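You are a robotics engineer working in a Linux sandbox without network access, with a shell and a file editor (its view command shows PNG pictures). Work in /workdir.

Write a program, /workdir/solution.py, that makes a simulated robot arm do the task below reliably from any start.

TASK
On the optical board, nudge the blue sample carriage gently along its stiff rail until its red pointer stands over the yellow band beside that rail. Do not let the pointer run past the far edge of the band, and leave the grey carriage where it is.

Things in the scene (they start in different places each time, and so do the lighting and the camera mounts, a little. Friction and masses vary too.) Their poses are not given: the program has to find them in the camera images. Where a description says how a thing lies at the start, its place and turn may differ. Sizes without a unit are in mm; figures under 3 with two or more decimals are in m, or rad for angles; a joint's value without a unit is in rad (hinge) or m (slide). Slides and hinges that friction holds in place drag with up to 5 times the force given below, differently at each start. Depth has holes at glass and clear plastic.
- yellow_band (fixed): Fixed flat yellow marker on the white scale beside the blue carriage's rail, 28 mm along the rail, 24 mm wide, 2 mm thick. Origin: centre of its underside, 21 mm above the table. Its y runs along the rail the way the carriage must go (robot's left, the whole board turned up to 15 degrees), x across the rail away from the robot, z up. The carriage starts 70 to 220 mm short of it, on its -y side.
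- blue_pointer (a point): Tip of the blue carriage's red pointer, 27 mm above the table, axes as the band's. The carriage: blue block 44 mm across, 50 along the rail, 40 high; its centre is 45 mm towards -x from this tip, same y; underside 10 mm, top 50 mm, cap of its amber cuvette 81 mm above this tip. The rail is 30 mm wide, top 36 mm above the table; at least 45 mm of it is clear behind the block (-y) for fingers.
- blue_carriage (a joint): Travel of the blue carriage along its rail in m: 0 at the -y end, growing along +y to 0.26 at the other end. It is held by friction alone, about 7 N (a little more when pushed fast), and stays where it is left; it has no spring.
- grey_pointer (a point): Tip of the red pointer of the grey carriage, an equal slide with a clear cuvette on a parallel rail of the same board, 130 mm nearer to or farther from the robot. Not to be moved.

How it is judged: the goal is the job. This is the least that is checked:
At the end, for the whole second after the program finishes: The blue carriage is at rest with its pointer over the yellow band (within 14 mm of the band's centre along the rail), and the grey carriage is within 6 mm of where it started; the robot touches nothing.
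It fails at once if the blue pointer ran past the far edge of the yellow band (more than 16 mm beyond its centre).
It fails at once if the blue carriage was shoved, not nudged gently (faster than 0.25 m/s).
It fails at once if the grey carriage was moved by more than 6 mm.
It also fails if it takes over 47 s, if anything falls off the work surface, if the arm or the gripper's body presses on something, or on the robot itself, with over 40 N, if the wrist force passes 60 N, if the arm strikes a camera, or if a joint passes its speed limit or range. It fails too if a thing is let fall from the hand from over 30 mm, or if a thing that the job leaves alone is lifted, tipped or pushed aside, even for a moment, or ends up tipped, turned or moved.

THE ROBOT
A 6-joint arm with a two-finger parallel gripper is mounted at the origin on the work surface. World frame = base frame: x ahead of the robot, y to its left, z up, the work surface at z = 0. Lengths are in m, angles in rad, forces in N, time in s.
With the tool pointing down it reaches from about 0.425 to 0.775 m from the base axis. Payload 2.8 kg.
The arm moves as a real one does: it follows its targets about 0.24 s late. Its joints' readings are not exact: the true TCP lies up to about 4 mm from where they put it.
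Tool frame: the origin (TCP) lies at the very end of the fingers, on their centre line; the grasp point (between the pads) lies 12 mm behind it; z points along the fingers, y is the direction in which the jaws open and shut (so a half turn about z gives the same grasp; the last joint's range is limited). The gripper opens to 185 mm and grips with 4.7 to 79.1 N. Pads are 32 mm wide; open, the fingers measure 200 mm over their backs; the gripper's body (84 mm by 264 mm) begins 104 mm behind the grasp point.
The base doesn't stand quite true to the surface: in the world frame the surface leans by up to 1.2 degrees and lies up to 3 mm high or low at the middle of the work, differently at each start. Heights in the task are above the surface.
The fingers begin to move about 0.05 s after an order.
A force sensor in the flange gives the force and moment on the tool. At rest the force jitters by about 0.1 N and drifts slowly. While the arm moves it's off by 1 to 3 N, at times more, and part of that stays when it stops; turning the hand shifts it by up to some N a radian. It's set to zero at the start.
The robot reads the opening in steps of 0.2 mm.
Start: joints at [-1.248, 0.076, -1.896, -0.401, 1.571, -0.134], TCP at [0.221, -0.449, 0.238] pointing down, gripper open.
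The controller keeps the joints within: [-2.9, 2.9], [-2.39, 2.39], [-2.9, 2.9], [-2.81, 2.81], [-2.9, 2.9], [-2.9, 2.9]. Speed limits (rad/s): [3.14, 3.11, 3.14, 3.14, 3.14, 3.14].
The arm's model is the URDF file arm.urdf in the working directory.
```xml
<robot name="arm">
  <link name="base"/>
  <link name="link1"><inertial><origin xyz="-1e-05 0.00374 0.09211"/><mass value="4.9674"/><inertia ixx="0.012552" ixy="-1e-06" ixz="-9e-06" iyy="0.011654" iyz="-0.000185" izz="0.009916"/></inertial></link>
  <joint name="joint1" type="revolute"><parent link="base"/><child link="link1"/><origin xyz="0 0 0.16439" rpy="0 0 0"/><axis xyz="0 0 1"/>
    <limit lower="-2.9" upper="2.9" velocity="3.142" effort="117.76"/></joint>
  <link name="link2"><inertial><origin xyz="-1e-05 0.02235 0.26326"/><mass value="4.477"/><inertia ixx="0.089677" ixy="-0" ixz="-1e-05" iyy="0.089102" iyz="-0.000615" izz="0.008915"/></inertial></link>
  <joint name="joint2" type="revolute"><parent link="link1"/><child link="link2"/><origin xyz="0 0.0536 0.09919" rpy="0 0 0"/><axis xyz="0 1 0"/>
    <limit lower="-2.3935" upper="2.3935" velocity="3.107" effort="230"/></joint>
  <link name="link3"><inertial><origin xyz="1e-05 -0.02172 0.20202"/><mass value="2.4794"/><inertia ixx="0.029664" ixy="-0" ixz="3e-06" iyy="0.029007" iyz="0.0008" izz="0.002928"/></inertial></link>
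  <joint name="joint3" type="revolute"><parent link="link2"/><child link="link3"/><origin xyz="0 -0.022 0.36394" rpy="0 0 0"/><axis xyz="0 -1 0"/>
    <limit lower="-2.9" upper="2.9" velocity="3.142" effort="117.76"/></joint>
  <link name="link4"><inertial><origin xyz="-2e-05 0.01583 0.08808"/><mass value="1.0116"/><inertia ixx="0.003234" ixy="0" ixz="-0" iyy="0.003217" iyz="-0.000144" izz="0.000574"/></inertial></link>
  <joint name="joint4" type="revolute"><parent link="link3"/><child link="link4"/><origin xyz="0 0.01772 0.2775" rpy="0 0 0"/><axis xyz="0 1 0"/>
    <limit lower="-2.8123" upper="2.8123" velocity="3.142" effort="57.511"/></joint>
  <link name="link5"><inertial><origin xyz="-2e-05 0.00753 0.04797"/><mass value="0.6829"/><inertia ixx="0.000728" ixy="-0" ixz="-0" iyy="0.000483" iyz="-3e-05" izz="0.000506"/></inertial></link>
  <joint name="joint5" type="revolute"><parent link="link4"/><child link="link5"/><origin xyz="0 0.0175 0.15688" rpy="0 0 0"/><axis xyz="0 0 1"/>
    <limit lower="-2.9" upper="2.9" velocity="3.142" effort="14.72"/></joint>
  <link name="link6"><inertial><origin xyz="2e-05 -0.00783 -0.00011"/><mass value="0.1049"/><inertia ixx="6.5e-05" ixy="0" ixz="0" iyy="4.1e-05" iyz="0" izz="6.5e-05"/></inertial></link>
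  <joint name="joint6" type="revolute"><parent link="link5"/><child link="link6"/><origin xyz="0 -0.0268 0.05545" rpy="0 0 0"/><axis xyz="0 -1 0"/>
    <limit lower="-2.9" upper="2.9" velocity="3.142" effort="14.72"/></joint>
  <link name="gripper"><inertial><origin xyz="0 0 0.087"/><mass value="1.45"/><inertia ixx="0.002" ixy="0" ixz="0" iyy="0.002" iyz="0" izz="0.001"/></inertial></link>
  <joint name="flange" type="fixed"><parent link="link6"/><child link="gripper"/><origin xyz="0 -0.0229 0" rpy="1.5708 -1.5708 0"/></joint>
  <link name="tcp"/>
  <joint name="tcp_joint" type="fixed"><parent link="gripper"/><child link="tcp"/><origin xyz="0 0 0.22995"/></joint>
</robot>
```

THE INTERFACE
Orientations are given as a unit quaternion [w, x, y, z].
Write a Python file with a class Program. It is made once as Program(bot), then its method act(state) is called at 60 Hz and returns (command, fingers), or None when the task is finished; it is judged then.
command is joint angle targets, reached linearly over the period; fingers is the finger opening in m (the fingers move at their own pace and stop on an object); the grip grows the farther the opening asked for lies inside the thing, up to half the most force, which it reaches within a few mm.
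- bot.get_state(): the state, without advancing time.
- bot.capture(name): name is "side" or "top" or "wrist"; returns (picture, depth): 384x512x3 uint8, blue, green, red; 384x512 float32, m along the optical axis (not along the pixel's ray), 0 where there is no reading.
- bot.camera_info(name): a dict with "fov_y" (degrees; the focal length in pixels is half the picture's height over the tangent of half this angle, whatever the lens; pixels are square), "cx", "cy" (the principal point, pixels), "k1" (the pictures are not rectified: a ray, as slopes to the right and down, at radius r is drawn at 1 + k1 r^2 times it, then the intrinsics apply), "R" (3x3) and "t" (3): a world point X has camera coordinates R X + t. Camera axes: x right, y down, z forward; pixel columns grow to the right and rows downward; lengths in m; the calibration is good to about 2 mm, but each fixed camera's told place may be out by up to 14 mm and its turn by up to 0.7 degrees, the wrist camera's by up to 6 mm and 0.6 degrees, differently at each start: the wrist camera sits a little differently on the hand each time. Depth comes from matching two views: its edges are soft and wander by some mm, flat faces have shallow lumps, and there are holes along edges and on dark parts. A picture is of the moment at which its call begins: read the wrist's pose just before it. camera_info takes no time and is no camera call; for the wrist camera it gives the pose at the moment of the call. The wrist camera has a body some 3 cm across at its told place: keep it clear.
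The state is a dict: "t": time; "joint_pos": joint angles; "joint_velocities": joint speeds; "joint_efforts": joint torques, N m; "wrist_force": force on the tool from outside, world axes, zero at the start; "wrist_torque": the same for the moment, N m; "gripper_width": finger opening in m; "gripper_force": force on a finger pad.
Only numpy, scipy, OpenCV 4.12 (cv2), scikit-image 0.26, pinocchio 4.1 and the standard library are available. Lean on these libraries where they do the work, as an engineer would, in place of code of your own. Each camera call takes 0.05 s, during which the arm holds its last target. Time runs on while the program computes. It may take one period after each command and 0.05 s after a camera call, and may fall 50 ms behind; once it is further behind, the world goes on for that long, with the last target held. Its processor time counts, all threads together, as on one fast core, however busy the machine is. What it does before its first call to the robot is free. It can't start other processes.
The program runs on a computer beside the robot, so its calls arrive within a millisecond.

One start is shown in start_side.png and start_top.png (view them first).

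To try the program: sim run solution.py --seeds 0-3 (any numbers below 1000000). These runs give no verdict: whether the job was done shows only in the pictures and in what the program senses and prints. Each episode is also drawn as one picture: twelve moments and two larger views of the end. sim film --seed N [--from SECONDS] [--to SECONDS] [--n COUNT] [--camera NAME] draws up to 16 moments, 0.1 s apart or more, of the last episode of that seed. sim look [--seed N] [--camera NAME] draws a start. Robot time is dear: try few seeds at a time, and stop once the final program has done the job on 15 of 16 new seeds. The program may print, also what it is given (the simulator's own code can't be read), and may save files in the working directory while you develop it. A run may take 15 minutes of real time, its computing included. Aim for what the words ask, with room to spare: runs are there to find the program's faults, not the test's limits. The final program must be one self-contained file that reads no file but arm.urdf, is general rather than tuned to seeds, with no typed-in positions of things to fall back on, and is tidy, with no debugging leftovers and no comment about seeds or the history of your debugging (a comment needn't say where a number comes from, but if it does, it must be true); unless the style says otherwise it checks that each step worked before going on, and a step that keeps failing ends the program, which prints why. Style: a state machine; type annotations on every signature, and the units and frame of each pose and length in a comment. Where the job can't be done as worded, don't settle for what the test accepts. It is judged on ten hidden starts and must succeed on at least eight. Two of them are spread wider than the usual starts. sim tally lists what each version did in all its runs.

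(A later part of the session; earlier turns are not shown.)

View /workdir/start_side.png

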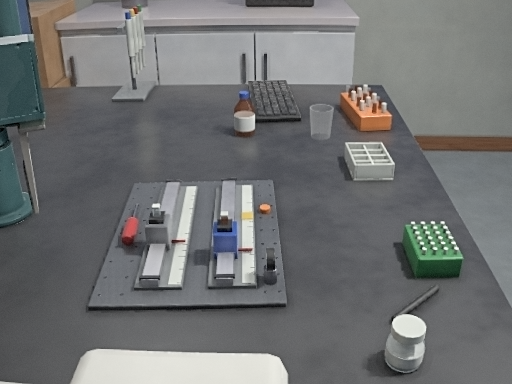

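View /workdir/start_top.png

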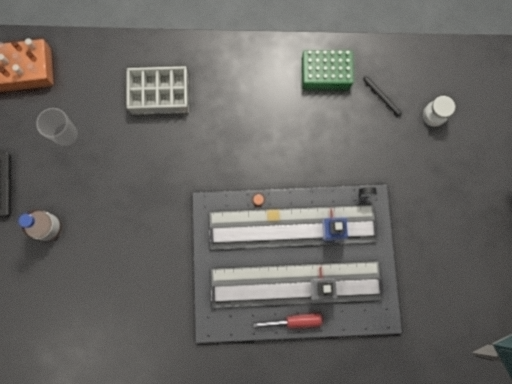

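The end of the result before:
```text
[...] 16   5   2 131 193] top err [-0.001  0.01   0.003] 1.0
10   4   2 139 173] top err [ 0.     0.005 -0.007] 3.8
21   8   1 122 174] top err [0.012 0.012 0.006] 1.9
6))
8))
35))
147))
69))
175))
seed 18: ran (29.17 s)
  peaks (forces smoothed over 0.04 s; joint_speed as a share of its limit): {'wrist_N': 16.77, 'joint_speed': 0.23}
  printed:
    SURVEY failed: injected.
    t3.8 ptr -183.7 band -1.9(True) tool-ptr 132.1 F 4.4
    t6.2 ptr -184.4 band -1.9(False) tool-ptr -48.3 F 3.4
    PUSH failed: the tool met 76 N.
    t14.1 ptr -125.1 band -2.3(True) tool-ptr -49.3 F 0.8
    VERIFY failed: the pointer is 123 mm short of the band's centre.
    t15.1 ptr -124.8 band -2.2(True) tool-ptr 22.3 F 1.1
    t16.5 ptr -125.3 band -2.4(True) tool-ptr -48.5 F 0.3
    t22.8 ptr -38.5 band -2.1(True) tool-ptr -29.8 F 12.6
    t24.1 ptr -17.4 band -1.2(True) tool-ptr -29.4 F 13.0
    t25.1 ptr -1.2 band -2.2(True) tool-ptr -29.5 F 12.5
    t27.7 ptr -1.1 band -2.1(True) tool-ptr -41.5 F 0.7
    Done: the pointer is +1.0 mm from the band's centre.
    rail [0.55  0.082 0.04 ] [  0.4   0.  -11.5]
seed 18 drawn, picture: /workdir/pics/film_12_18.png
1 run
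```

```bash
cd /workdir; sed -n '18,75p;262,420p' solution.py; awk 'length>100' solution.py; sim run solution.py --seeds 1000-1007
```

```text
from typing import Any, Callable, Generator, Optional

import cv2
import numpy as np
import pinocchio as pin

Array = np.ndarray
Command = tuple[Array, float]  # joint targets (rad), finger opening (m)
Motion = Generator[Command, None, None]

PERIOD = 1 / 60  # s between commands
SHUT = 0.002  # m, finger opening: shut, with the pads just apart

# The scene. Lengths in m, rail frame.
BLOCK_HALF_LENGTH = 0.025  # along y
BLOCK_TOP_Z = 0.041
BAND_LENGTH = 0.028  # along y
BAND_X = 0.040  # of its centre, roughly
BAND_TOP_Z = -0.013
POINTER_X = (0.024, 0.052)  # the span in which the pointer shows beside the block
POINTER_Z = -0.008
MAX_BOARD_TURN = np.radians(35)  # rad about world z, with room for a rough sighting

# The plan. Lengths in m, rail frame.
FINGER_HALF_THICKNESS = 0.008  # of both fingers shut, along y
SURVEY_X = -0.010  # TCP; keeps the fingers out of the wrist camera's view of the rail
SURVEY_Z = 0.155  # TCP
SURVEY_SHIFTS = (0.0, 0.04, -0.04)  # along y; each new survey looks from another spot
HOVER_Z = 0.090  # TCP, above the cuvette's cap
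PUSH_Z = 0.018  # TCP, about half way up the block
ENTRY_GAP = 0.016  # between fingers and block on the way down
RELEASE_GAP = 0.012  # how far the fingers back off before they rise
MAX_STROKE = 0.090
STOP_SHORT = 0.015  # a long stroke ends this far before the band's centre
AIM_TOLERANCE = 0.002  # pushing ends when the pointer is this near the band's centre
DONE_TOLERANCE = 0.008  # the final check accepts this
MAX_LOST_TRAVEL = 0.020  # the fingers may advance this much more than the pointer does
MAX_GIVE = 0.006  # how far the fingers may give way in x and in z while they push

# Speeds (mean over a move), forces and times.
JOINT_SPEED = 0.5  # rad/s
TRAVEL_SPEED = 0.10  # m/s
ENTRY_SPEED = 0.04  # m/s
PUSH_SPEED = 0.03  # m/s
MIN_MOVE_TIME = 0.5  # s
SETTLE_TIME = 0.45  # s, longer than the arm's lag
BUMP_FORCE = 12.0  # N, ends a move that should touch nothing
JAM_FORCE = 50.0  # N, ends a push
GIVE_RATE = 1.2e-4  # m/s per N of force across the rail
MAX_FAILURES = 3  # of any one step
DEADLINE = 41.0  # s, leaves time to withdraw

# Colours: OpenCV hue from, hue to (0 to 180, may wrap), least saturation (0 to 255).
YELLOW = (16, 40, 35)
BLUE = (100, 128, 70)
RED = (165, 9, 60)
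MIN_BRIGHTNESS = 30

            yield self.target, SHUT

    def follow(self, path: Callable[[float], Array], duration: float, limit: float) -> Motion:
        """Run path (0..1 to joint angles, rad) in duration (s); stop at the force limit (N)."""
        count = int(np.ceil(max(duration, MIN_MOVE_TIME) / PERIOD))
        for share in np.linspace(0.0, 1.0, count + 1)[1:]:
            force = np.linalg.norm(self.force())  # N
            if force > limit:
                self.target = np.array(self.state["joint_pos"])
                yield from self.settle()
                raise StepFailed(f"the tool met {force:.0f} N")
            self.target = path(share * share * (3 - 2 * share))
            yield self.target, SHUT
        yield from self.settle()

    def swing(self, goal: pin.SE3) -> Motion:
        """Move in joint space, well above the table, to a tool pose (world, m)."""
        start = self.target
        change = self.solve(goal) - start  # rad
        yield from self.follow(lambda share: start + share * change,
                               np.abs(change).max() / JOINT_SPEED, np.inf)

    def slide(self, goal: pin.SE3, speed: float, limit: float = np.inf) -> Motion:
        """Move straight to a tool pose (world, m) at speed (m/s), up to a force limit (N)."""
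        self.solve(goal)
        start = self.pose(self.target)
        shift = goal.translation - start.translation  # world, m
        turn = pin.log3(start.rotation.T @ goal.rotation)  # tool, rad

        def path(share: float) -> Array:
            return self.solve(pin.SE3(start.rotation @ pin.exp3(share * turn),
                                      start.translation + share * shift))

        yield from self.follow(path, np.linalg.norm(shift) / speed, limit)


class Program:
    """The state machine: LOCATE, SURVEY, ENTER, PUSH (repeated), WITHDRAW, VERIFY."""

    def __init__(self, bot: Any) -> None:
        self.bot = bot
        self.arm = Arm(bot)
        self.rail = pin.SE3.Identity()  # world, m; set by LOCATE
        self.pointer_y = 0.0  # rail, m; set by LOCATE
        self.band_y = 0.0  # rail, m
        self.slack = 0.0  # m along the rail, free between fingers and block
        self.lost_travel = 0.0  # m along the rail, gone by the fingers but not by the pointer
        self.survey_shifts = cycle(SURVEY_SHIFTS)
        self.surveyed = False  # whether the wrist camera has measured the rail
        self.lowered = False  # whether the fingers may be beside the block
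        self.commands = self.run()

    def act(self, state: dict[str, Any]) -> Optional[Command]:
        self.arm.state = state
        return next(self.commands, None)

    def run(self) -> Motion:
        """Run the states; after a failed check, get clear and measure afresh."""
        steps = {State.LOCATE: self.locate, State.SURVEY: self.survey, State.ENTER: self.enter,
                 State.PUSH: self.push, State.WITHDRAW: self.withdraw, State.VERIFY: self.verify}
        failures: Counter[State] = Counter()
        state = State.LOCATE
        while state not in (State.DONE, State.FAILED):
            if self.arm.state["t"] > DEADLINE and state not in (State.WITHDRAW, State.VERIFY):
                print(f"Giving up: out of time before {state.name}.")
                state = State.FAILED
                continue
            try:
                state = yield from steps[state]()
            except StepFailed as reason:
                failures[state] += 1
                print(f"{state.name} failed: {reason}.")
                if failures[state] >= MAX_FAILURES:
                    print(f"Giving up: {state.name} failed {MAX_FAILURES} times.")
                    state = State.FAILED
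                elif state is not State.LOCATE:
                    state = State.WITHDRAW if self.lowered else State.SURVEY
        if self.lowered and failures[State.WITHDRAW] < MAX_FAILURES:
            try:
                yield from self.withdraw()
            except StepFailed as reason:
                print(f"WITHDRAW failed: {reason}.")

    @property
    def gap(self) -> float:
        """How far the pointer still has to go along the rail (m)."""
        return self.band_y - self.pointer_y

    def tool_pose(self, x: float, y: float, z: float) -> pin.SE3:
        """The tool's pose (world, m), square to the rail, with the TCP at x, y, z (rail, m)."""
        return self.rail * pin.SE3(TOOL_DOWN, np.array([x, y, z]))

    def tool_position(self) -> Array:
        """The commanded TCP (rail, m)."""
        return to_frame(self.rail, self.arm.pose(self.arm.target).translation)

    def entry_y(self) -> float:
        """The TCP's y (rail, m) at which the fingers go down behind the block."""
        return self.pointer_y - BLOCK_HALF_LENGTH - ENTRY_GAP - FINGER_HALF_THICKNESS

    def measure(self, view: View, need_band: bool) -> None:
        """Update the pointer's place, and the band's if it is in view."""
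        self.pointer_y = find_pointer(view, self.rail, self.pointer_y)
        band_y = find_band(view, self.rail)  # rail, m
        if band_y is not None:
            self.band_y = band_y
        elif need_band:
            raise StepFailed("the band is not in full view")

    def locate(self) -> Step:
        """Find the blue block and the band roughly, with the fixed cameras."""
        yield self.arm.target, SHUT
        for camera in ("top", "side"):
            sighting = sight_rail(View(self.bot, camera))
            if sighting is not None:
                self.rail, self.pointer_y = sighting
                return State.SURVEY
        raise StepFailed("no fixed camera shows a blue block short of a yellow band")

    def survey(self) -> Step:
        """Measure the rail, the pointer and the band with the wrist camera."""
        y = self.pointer_y / 2 + next(self.survey_shifts)  # rail, m
        yield from self.arm.swing(self.tool_pose(SURVEY_X, y, SURVEY_Z))
        view = View(self.bot, "wrist")
        sighting = None if self.surveyed else sight_rail(view)
        if sighting is not None:
            self.rail, self.pointer_y = sighting
        self.rail = fit_rail(view, self.rail, self.pointer_y)
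        self.measure(view, need_band=True)
        self.surveyed = True
        return State.ENTER if self.gap > DONE_TOLERANCE else State.VERIFY

    def enter(self) -> Step:
        """Hover behind the block, check the spot from there, and lower the shut fingers."""
        yield from self.arm.slide(self.tool_pose(0.0, self.entry_y(), HOVER_Z), TRAVEL_SPEED)
        self.measure(View(self.bot, "wrist"), need_band=False)
        if abs(self.tool_position()[1] - self.entry_y()) > ENTRY_GAP / 2:
            raise StepFailed("the block is not where the survey put it")
        if self.arm.state["gripper_width"] > SHUT + 0.003:
            raise StepFailed("the fingers have not shut")
        self.arm.zero_force()
        self.lowered, self.slack, self.lost_travel = True, ENTRY_GAP, 0.0
        yield from self.arm.slide(self.tool_pose(0.0, self.entry_y(), PUSH_Z), ENTRY_SPEED,
                                  BUMP_FORCE)
        if np.linalg.norm(self.arm.force()) > BUMP_FORCE:
            raise StepFailed("the fingers stand on something")
        return State.PUSH

    def advance(self, distance: float) -> Motion:
        """Go a distance (m) along the rail, giving way to forces across it."""
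        position = self.tool_position()  # rail, m
        start_y = position[1]  # rail, m

        def path(share: float) -> Array:
            give = GIVE_RATE * PERIOD * (self.arm.force() @ self.rail.rotation)  # rail, m
            position[0] = np.clip(position[0] + give[0], -MAX_GIVE, MAX_GIVE)
            position[1] = start_y + share * distance
            position[2] = np.clip(position[2] + give[2], PUSH_Z - MAX_GIVE, PUSH_Z + MAX_GIVE)
            return self.arm.solve(self.tool_pose(*position))
seed 1000: ran (18.77 s)
  peaks (forces smoothed over 0.04 s; joint_speed as a share of its limit): {'wrist_N': 13.72, 'joint_speed': 0.24}
  printed:
    Done: the pointer is +0.8 mm from the band's centre.
seed 1001: ran (17.25 s)
  peaks (forces smoothed over 0.04 s; joint_speed as a share of its limit): {'wrist_N': 17.28, 'joint_speed': 0.24}
  printed:
    Done: the pointer is +1.2 mm from the band's centre.
seed 1002: ran (16.18 s)
  peaks (forces smoothed over 0.04 s; joint_speed as a share of its limit): {'wrist_N': 16.33, 'joint_speed': 0.23}
  printed:
    Done: the pointer is +1.1 mm from the band's centre.
seed 1003: ran (17.92 s)
  peaks (forces smoothed over 0.04 s; joint_speed as a share of its limit): {'wrist_N': 16.01, 'joint_speed': 0.24}
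  printed:
    Done: the pointer is +0.8 mm from the band's centre.
seed 1004: ran (16.5 s)
  peaks (forces smoothed over 0.04 s; joint_speed as a share of its limit): {'wrist_N': 18.08, 'joint_speed': 0.23}
  printed:
    Done: the pointer is +1.4 mm from the band's centre.
seed 1005: ran (18.13 s)
  peaks (forces smoothed over 0.04 s; joint_speed as a share of its limit): {'wrist_N': 11.58, 'joint_speed': 0.23}
  printed:
    Done: the pointer is +1.1 mm from the band's centre.
seed 1006: ran (18.28 s)
  peaks (forces smoothed over 0.04 s; joint_speed as a share of its limit): {'wrist_N': 15.97, 'joint_speed': 0.23}
  printed:
    Done: the pointer is +1.0 mm from the band's centre.
seed 1007: ran (20.75 s)
  peaks (forces smoothed over 0.04 s; joint_speed as a share of its limit): {'wrist_N': 17.97, 'joint_speed': 0.24}
  printed:
    Done: the pointer is +1.1 mm from the band's centre.
seed 1000 drawn, picture: /workdir/pics/film_20_1000.png
seed 1001 drawn, picture: /workdir/pics/film_20_1001.png
seed 1002 drawn, picture: /workdir/pics/film_20_1002.png
seed 1003 drawn, picture: /workdir/pics/film_20_1003.png
seed 1004 drawn, picture: /workdir/pics/film_20_1004.png
seed 1005 drawn, picture: /workdir/pics/film_20_1005.png
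seed 1006 drawn, picture: /workdir/pics/film_20_1006.png
seed 1007 drawn, picture: /workdir/pics/film_20_1007.png
8 run
```

```bash
cd /workdir; sim run solution.py --seeds 1008-1015 | grep -v drawn; python3 - <<'E'
import cv2,glob,numpy as np
for name,rng in (('a',range(1000,1008)),('b',range(1008,1016))):
    t=[]
    for s in rng:
        im=cv2.imread(glob.glob(f'pics/film_*_{s}.png')[0])
        se=np.vstack([im[:225,:300],im[450:675,900:]])
        t.append(np.hstack([se,im[675:1125,:600]]))
    cv2.imwrite(f'dev/{name}.png',np.vstack([np.hstack(t[i:i+2]) for i in range(0,8,2)]))
E
sim tally
```

View /workdir/dev/a.png

View /workdir/dev/b.png

```text
seed 1008: ran (18.45 s)
  peaks (forces smoothed over 0.04 s; joint_speed as a share of its limit): {'wrist_N': 18.4, 'joint_speed': 0.24}
  printed:
    Done: the pointer is +1.2 mm from the band's centre.
seed 1009: ran (17.23 s)
  peaks (forces smoothed over 0.04 s; joint_speed as a share of its limit): {'wrist_N': 17.9, 'joint_speed': 0.24}
  printed:
    Done: the pointer is +0.6 mm from the band's centre.
seed 1010: ran (19.7 s)
  peaks (forces smoothed over 0.04 s; joint_speed as a share of its limit): {'wrist_N': 17.53, 'joint_speed': 0.24}
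  printed:
    Done: the pointer is +0.9 mm from the band's centre.
seed 1011: ran (16.5 s)
  peaks (forces smoothed over 0.04 s; joint_speed as a share of its limit): {'wrist_N': 16.57, 'joint_speed': 0.23}
  printed:
    Done: the pointer is +1.2 mm from the band's centre.
seed 1012: ran (19.3 s)
  peaks (forces smoothed over 0.04 s; joint_speed as a share of its limit): {'wrist_N': 17.12, 'joint_speed': 0.23}
  printed:
    Done: the pointer is +1.5 mm from the band's centre.
seed 1013: ran (18.88 s)
  peaks (forces smoothed over 0.04 s; joint_speed as a share of its limit): {'wrist_N': 11.87, 'joint_speed': 0.24}
  printed:
    Done: the pointer is +1.5 mm from the band's centre.
seed 1014: ran (17.32 s)
  peaks (forces smoothed over 0.04 s; joint_speed as a share of its limit): {'wrist_N': 18.06, 'joint_speed': 0.23}
  printed:
    Done: the pointer is +1.1 mm from the band's centre.
seed 1015: ran (19.65 s)
  peaks (forces smoothed over 0.04 s; joint_speed as a share of its limit): {'wrist_N': 17.29, 'joint_speed': 0.24}
  printed:
    Done: the pointer is +0.5 mm from the band's centre.
8 run
version 1, dev/probe.py: 1 runs, on seeds 0; peak wrist force 0 N, highest fall 0 mm, largest shift of a thing to be left alone 0 mm
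version 2, dev/probe2.py: 3 runs, on seeds 0-2; peak wrist force 1 N, highest fall 0 mm, largest shift of a thing to be left alone 0 mm
version 3, dev/inst.py: 3 runs, on seeds 0-2; peak wrist force 19 N, highest fall 0 mm, largest shift of a thing to be left alone 0 mm
version 4, dev/inst.py: 4 runs, on seeds 11-14; peak wrist force 18 N, highest fall 0 mm, largest shift of a thing to be left alone 0 mm
version 5, dev/fault.py: 1 runs, on seeds 18; peak wrist force 17 N, highest fall 0 mm, largest shift of a thing to be left alone 0 mm
version 6, solution.py as it stands: 16 runs, on seeds 1000-1015; peak wrist force 18 N, highest fall 0 mm, largest shift of a thing to be left alone 0 mm
```

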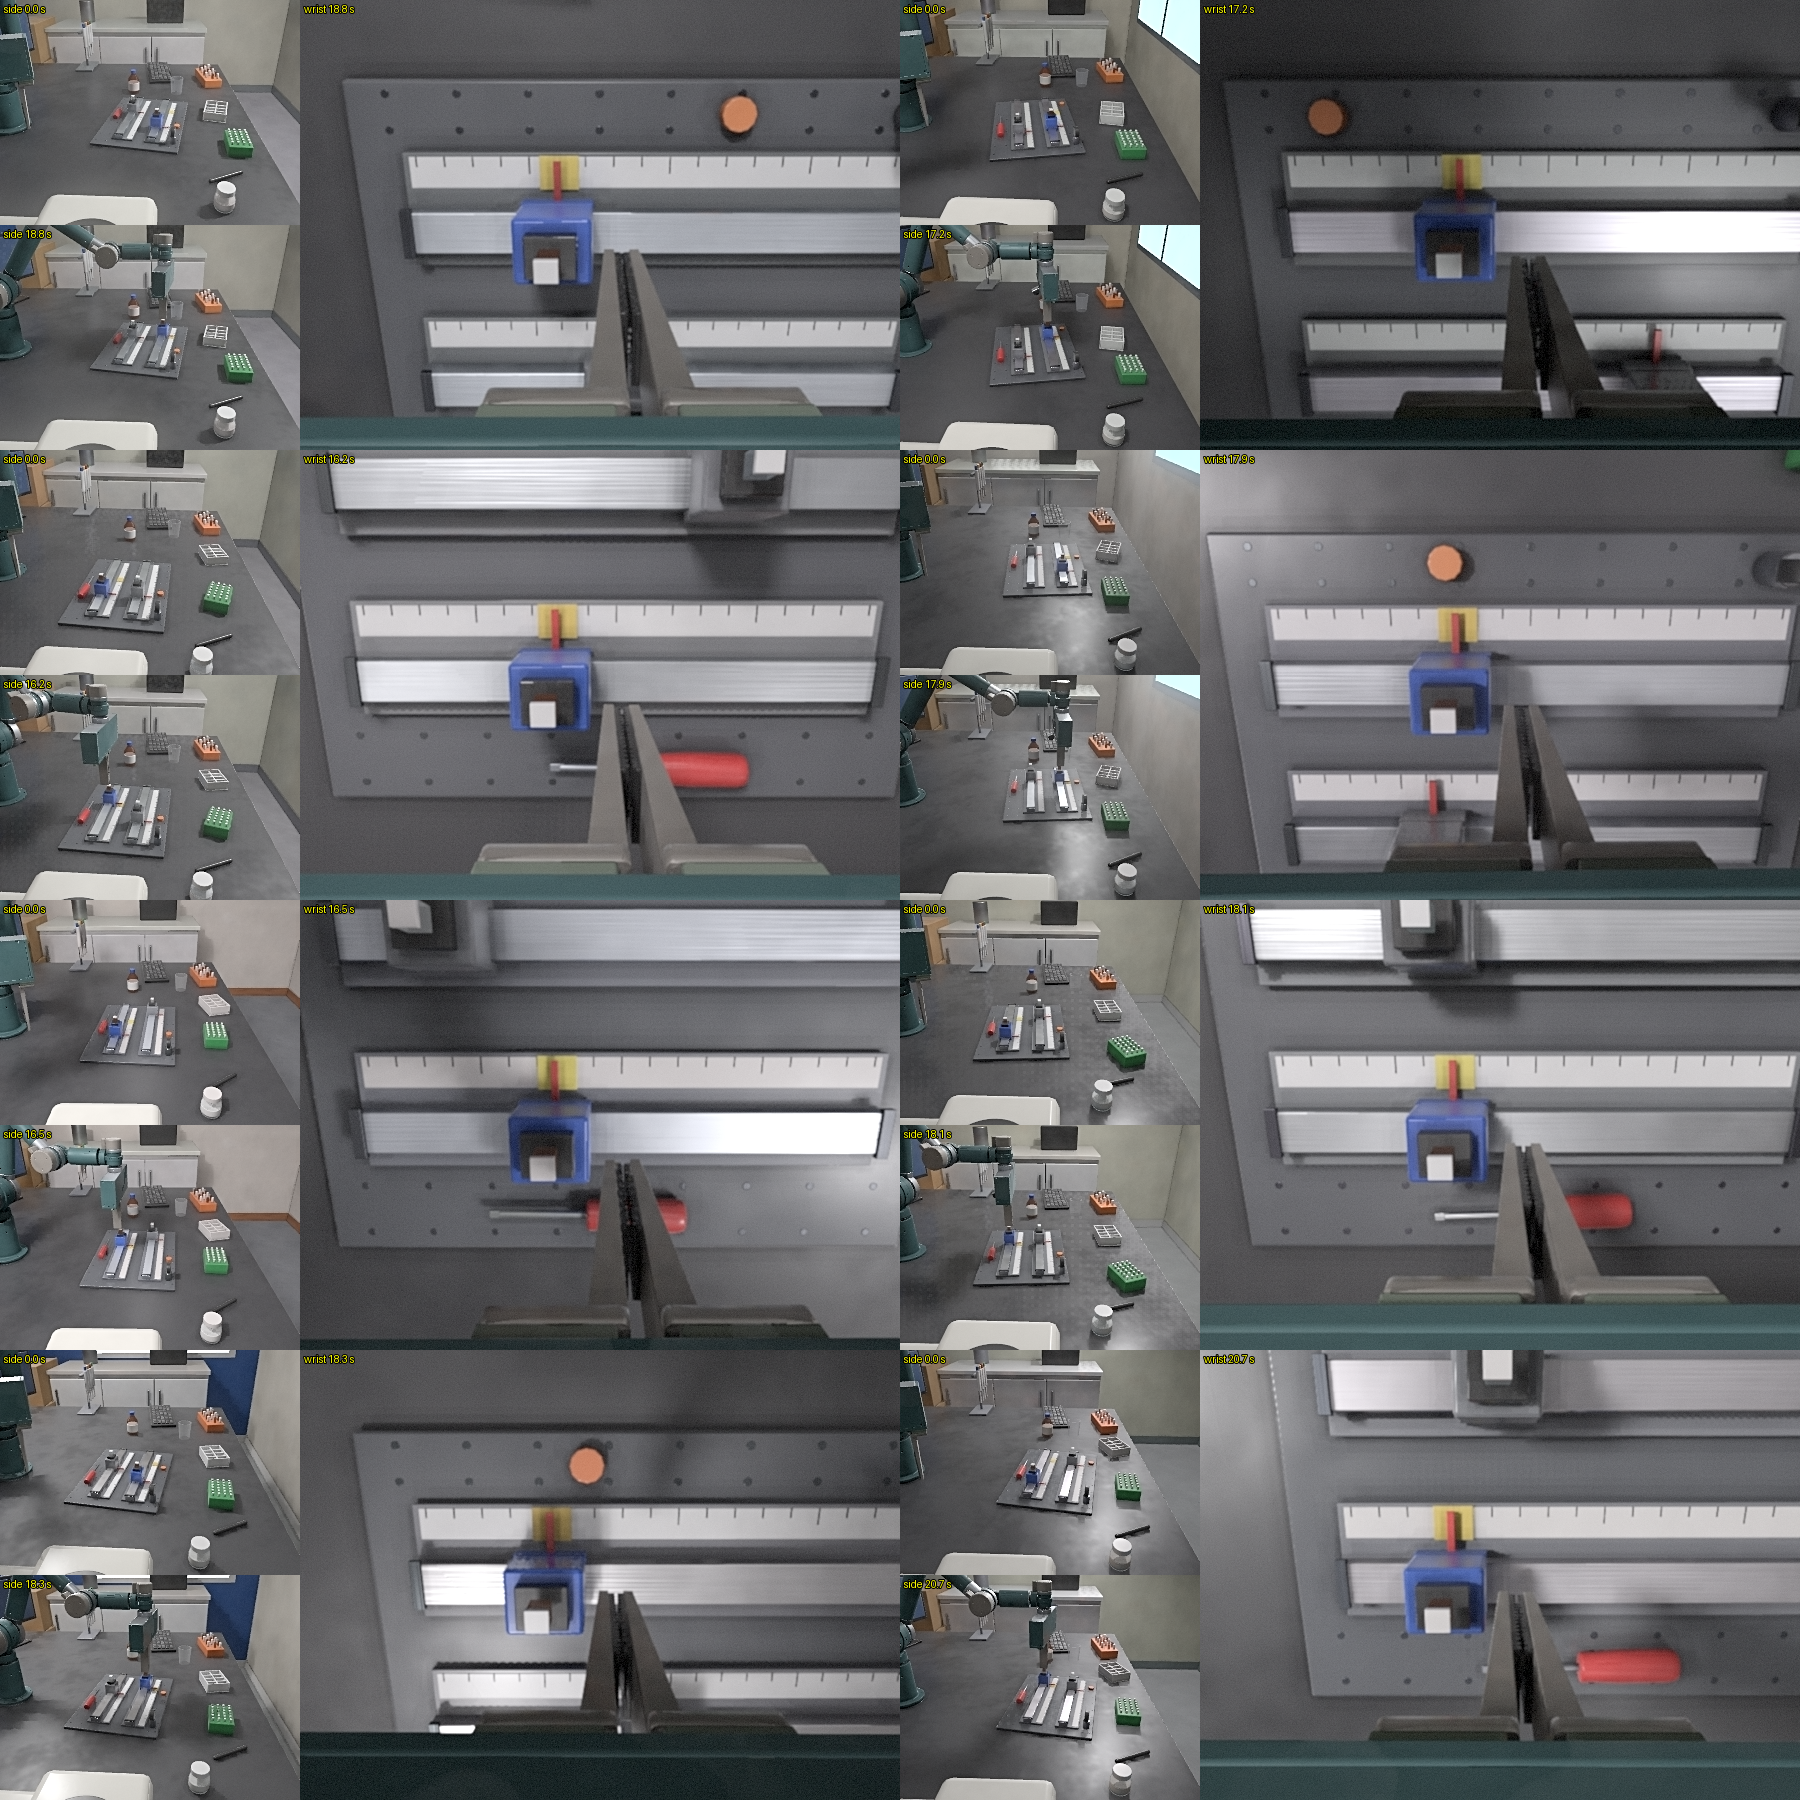

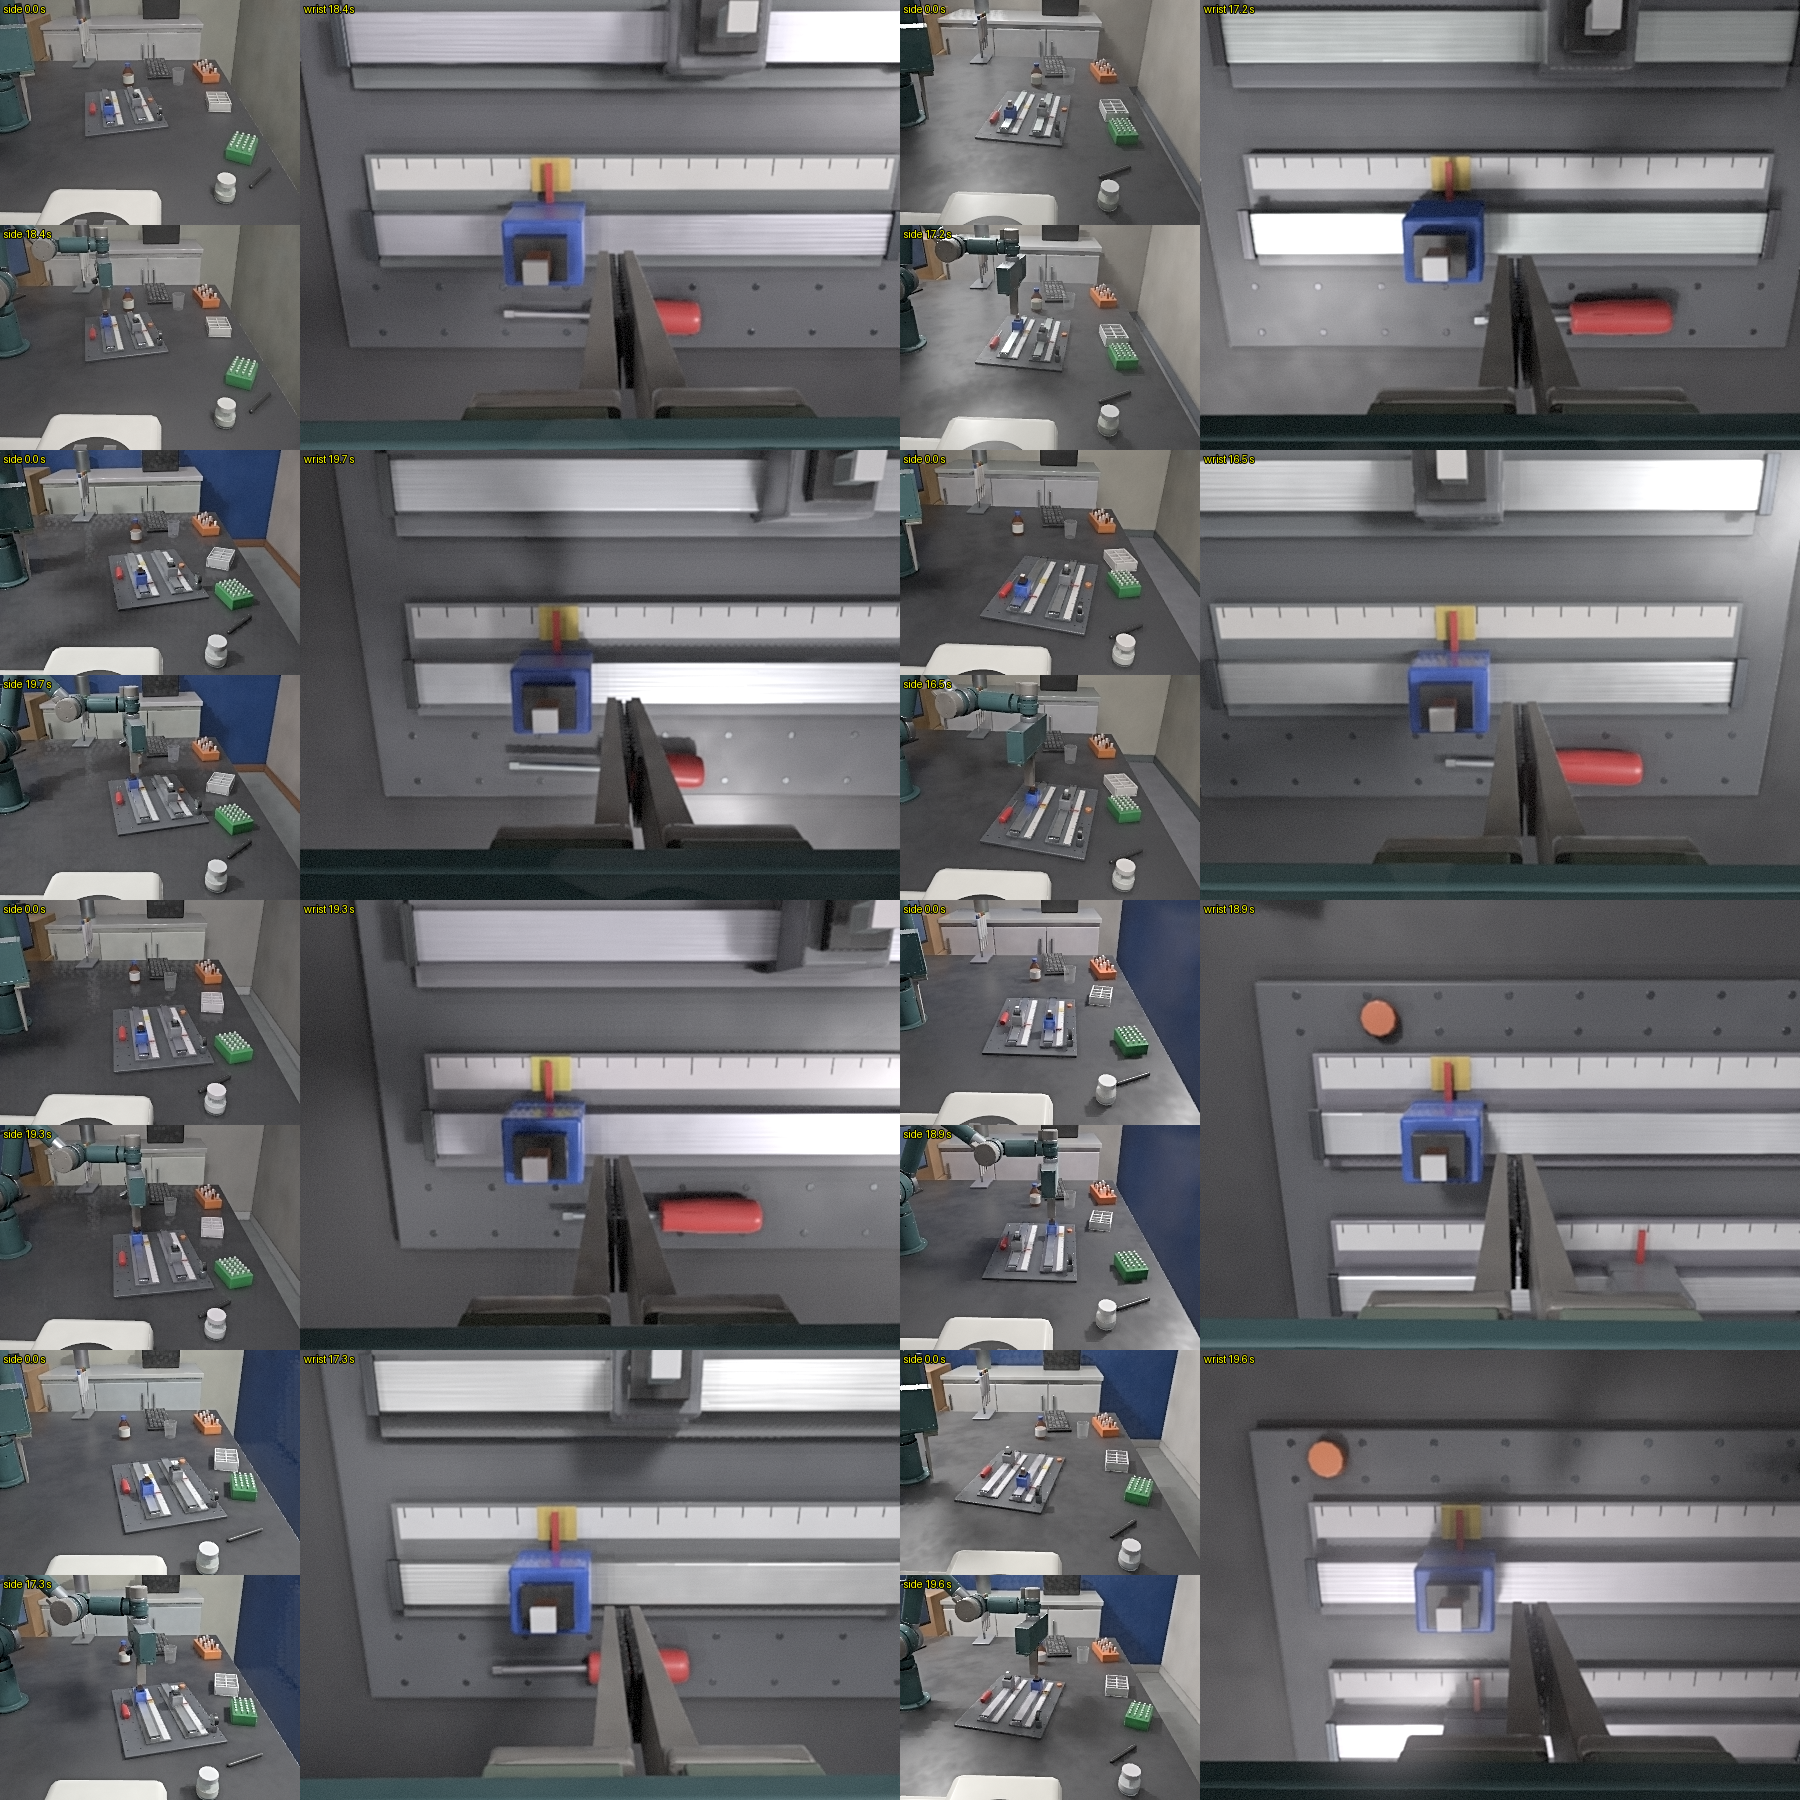

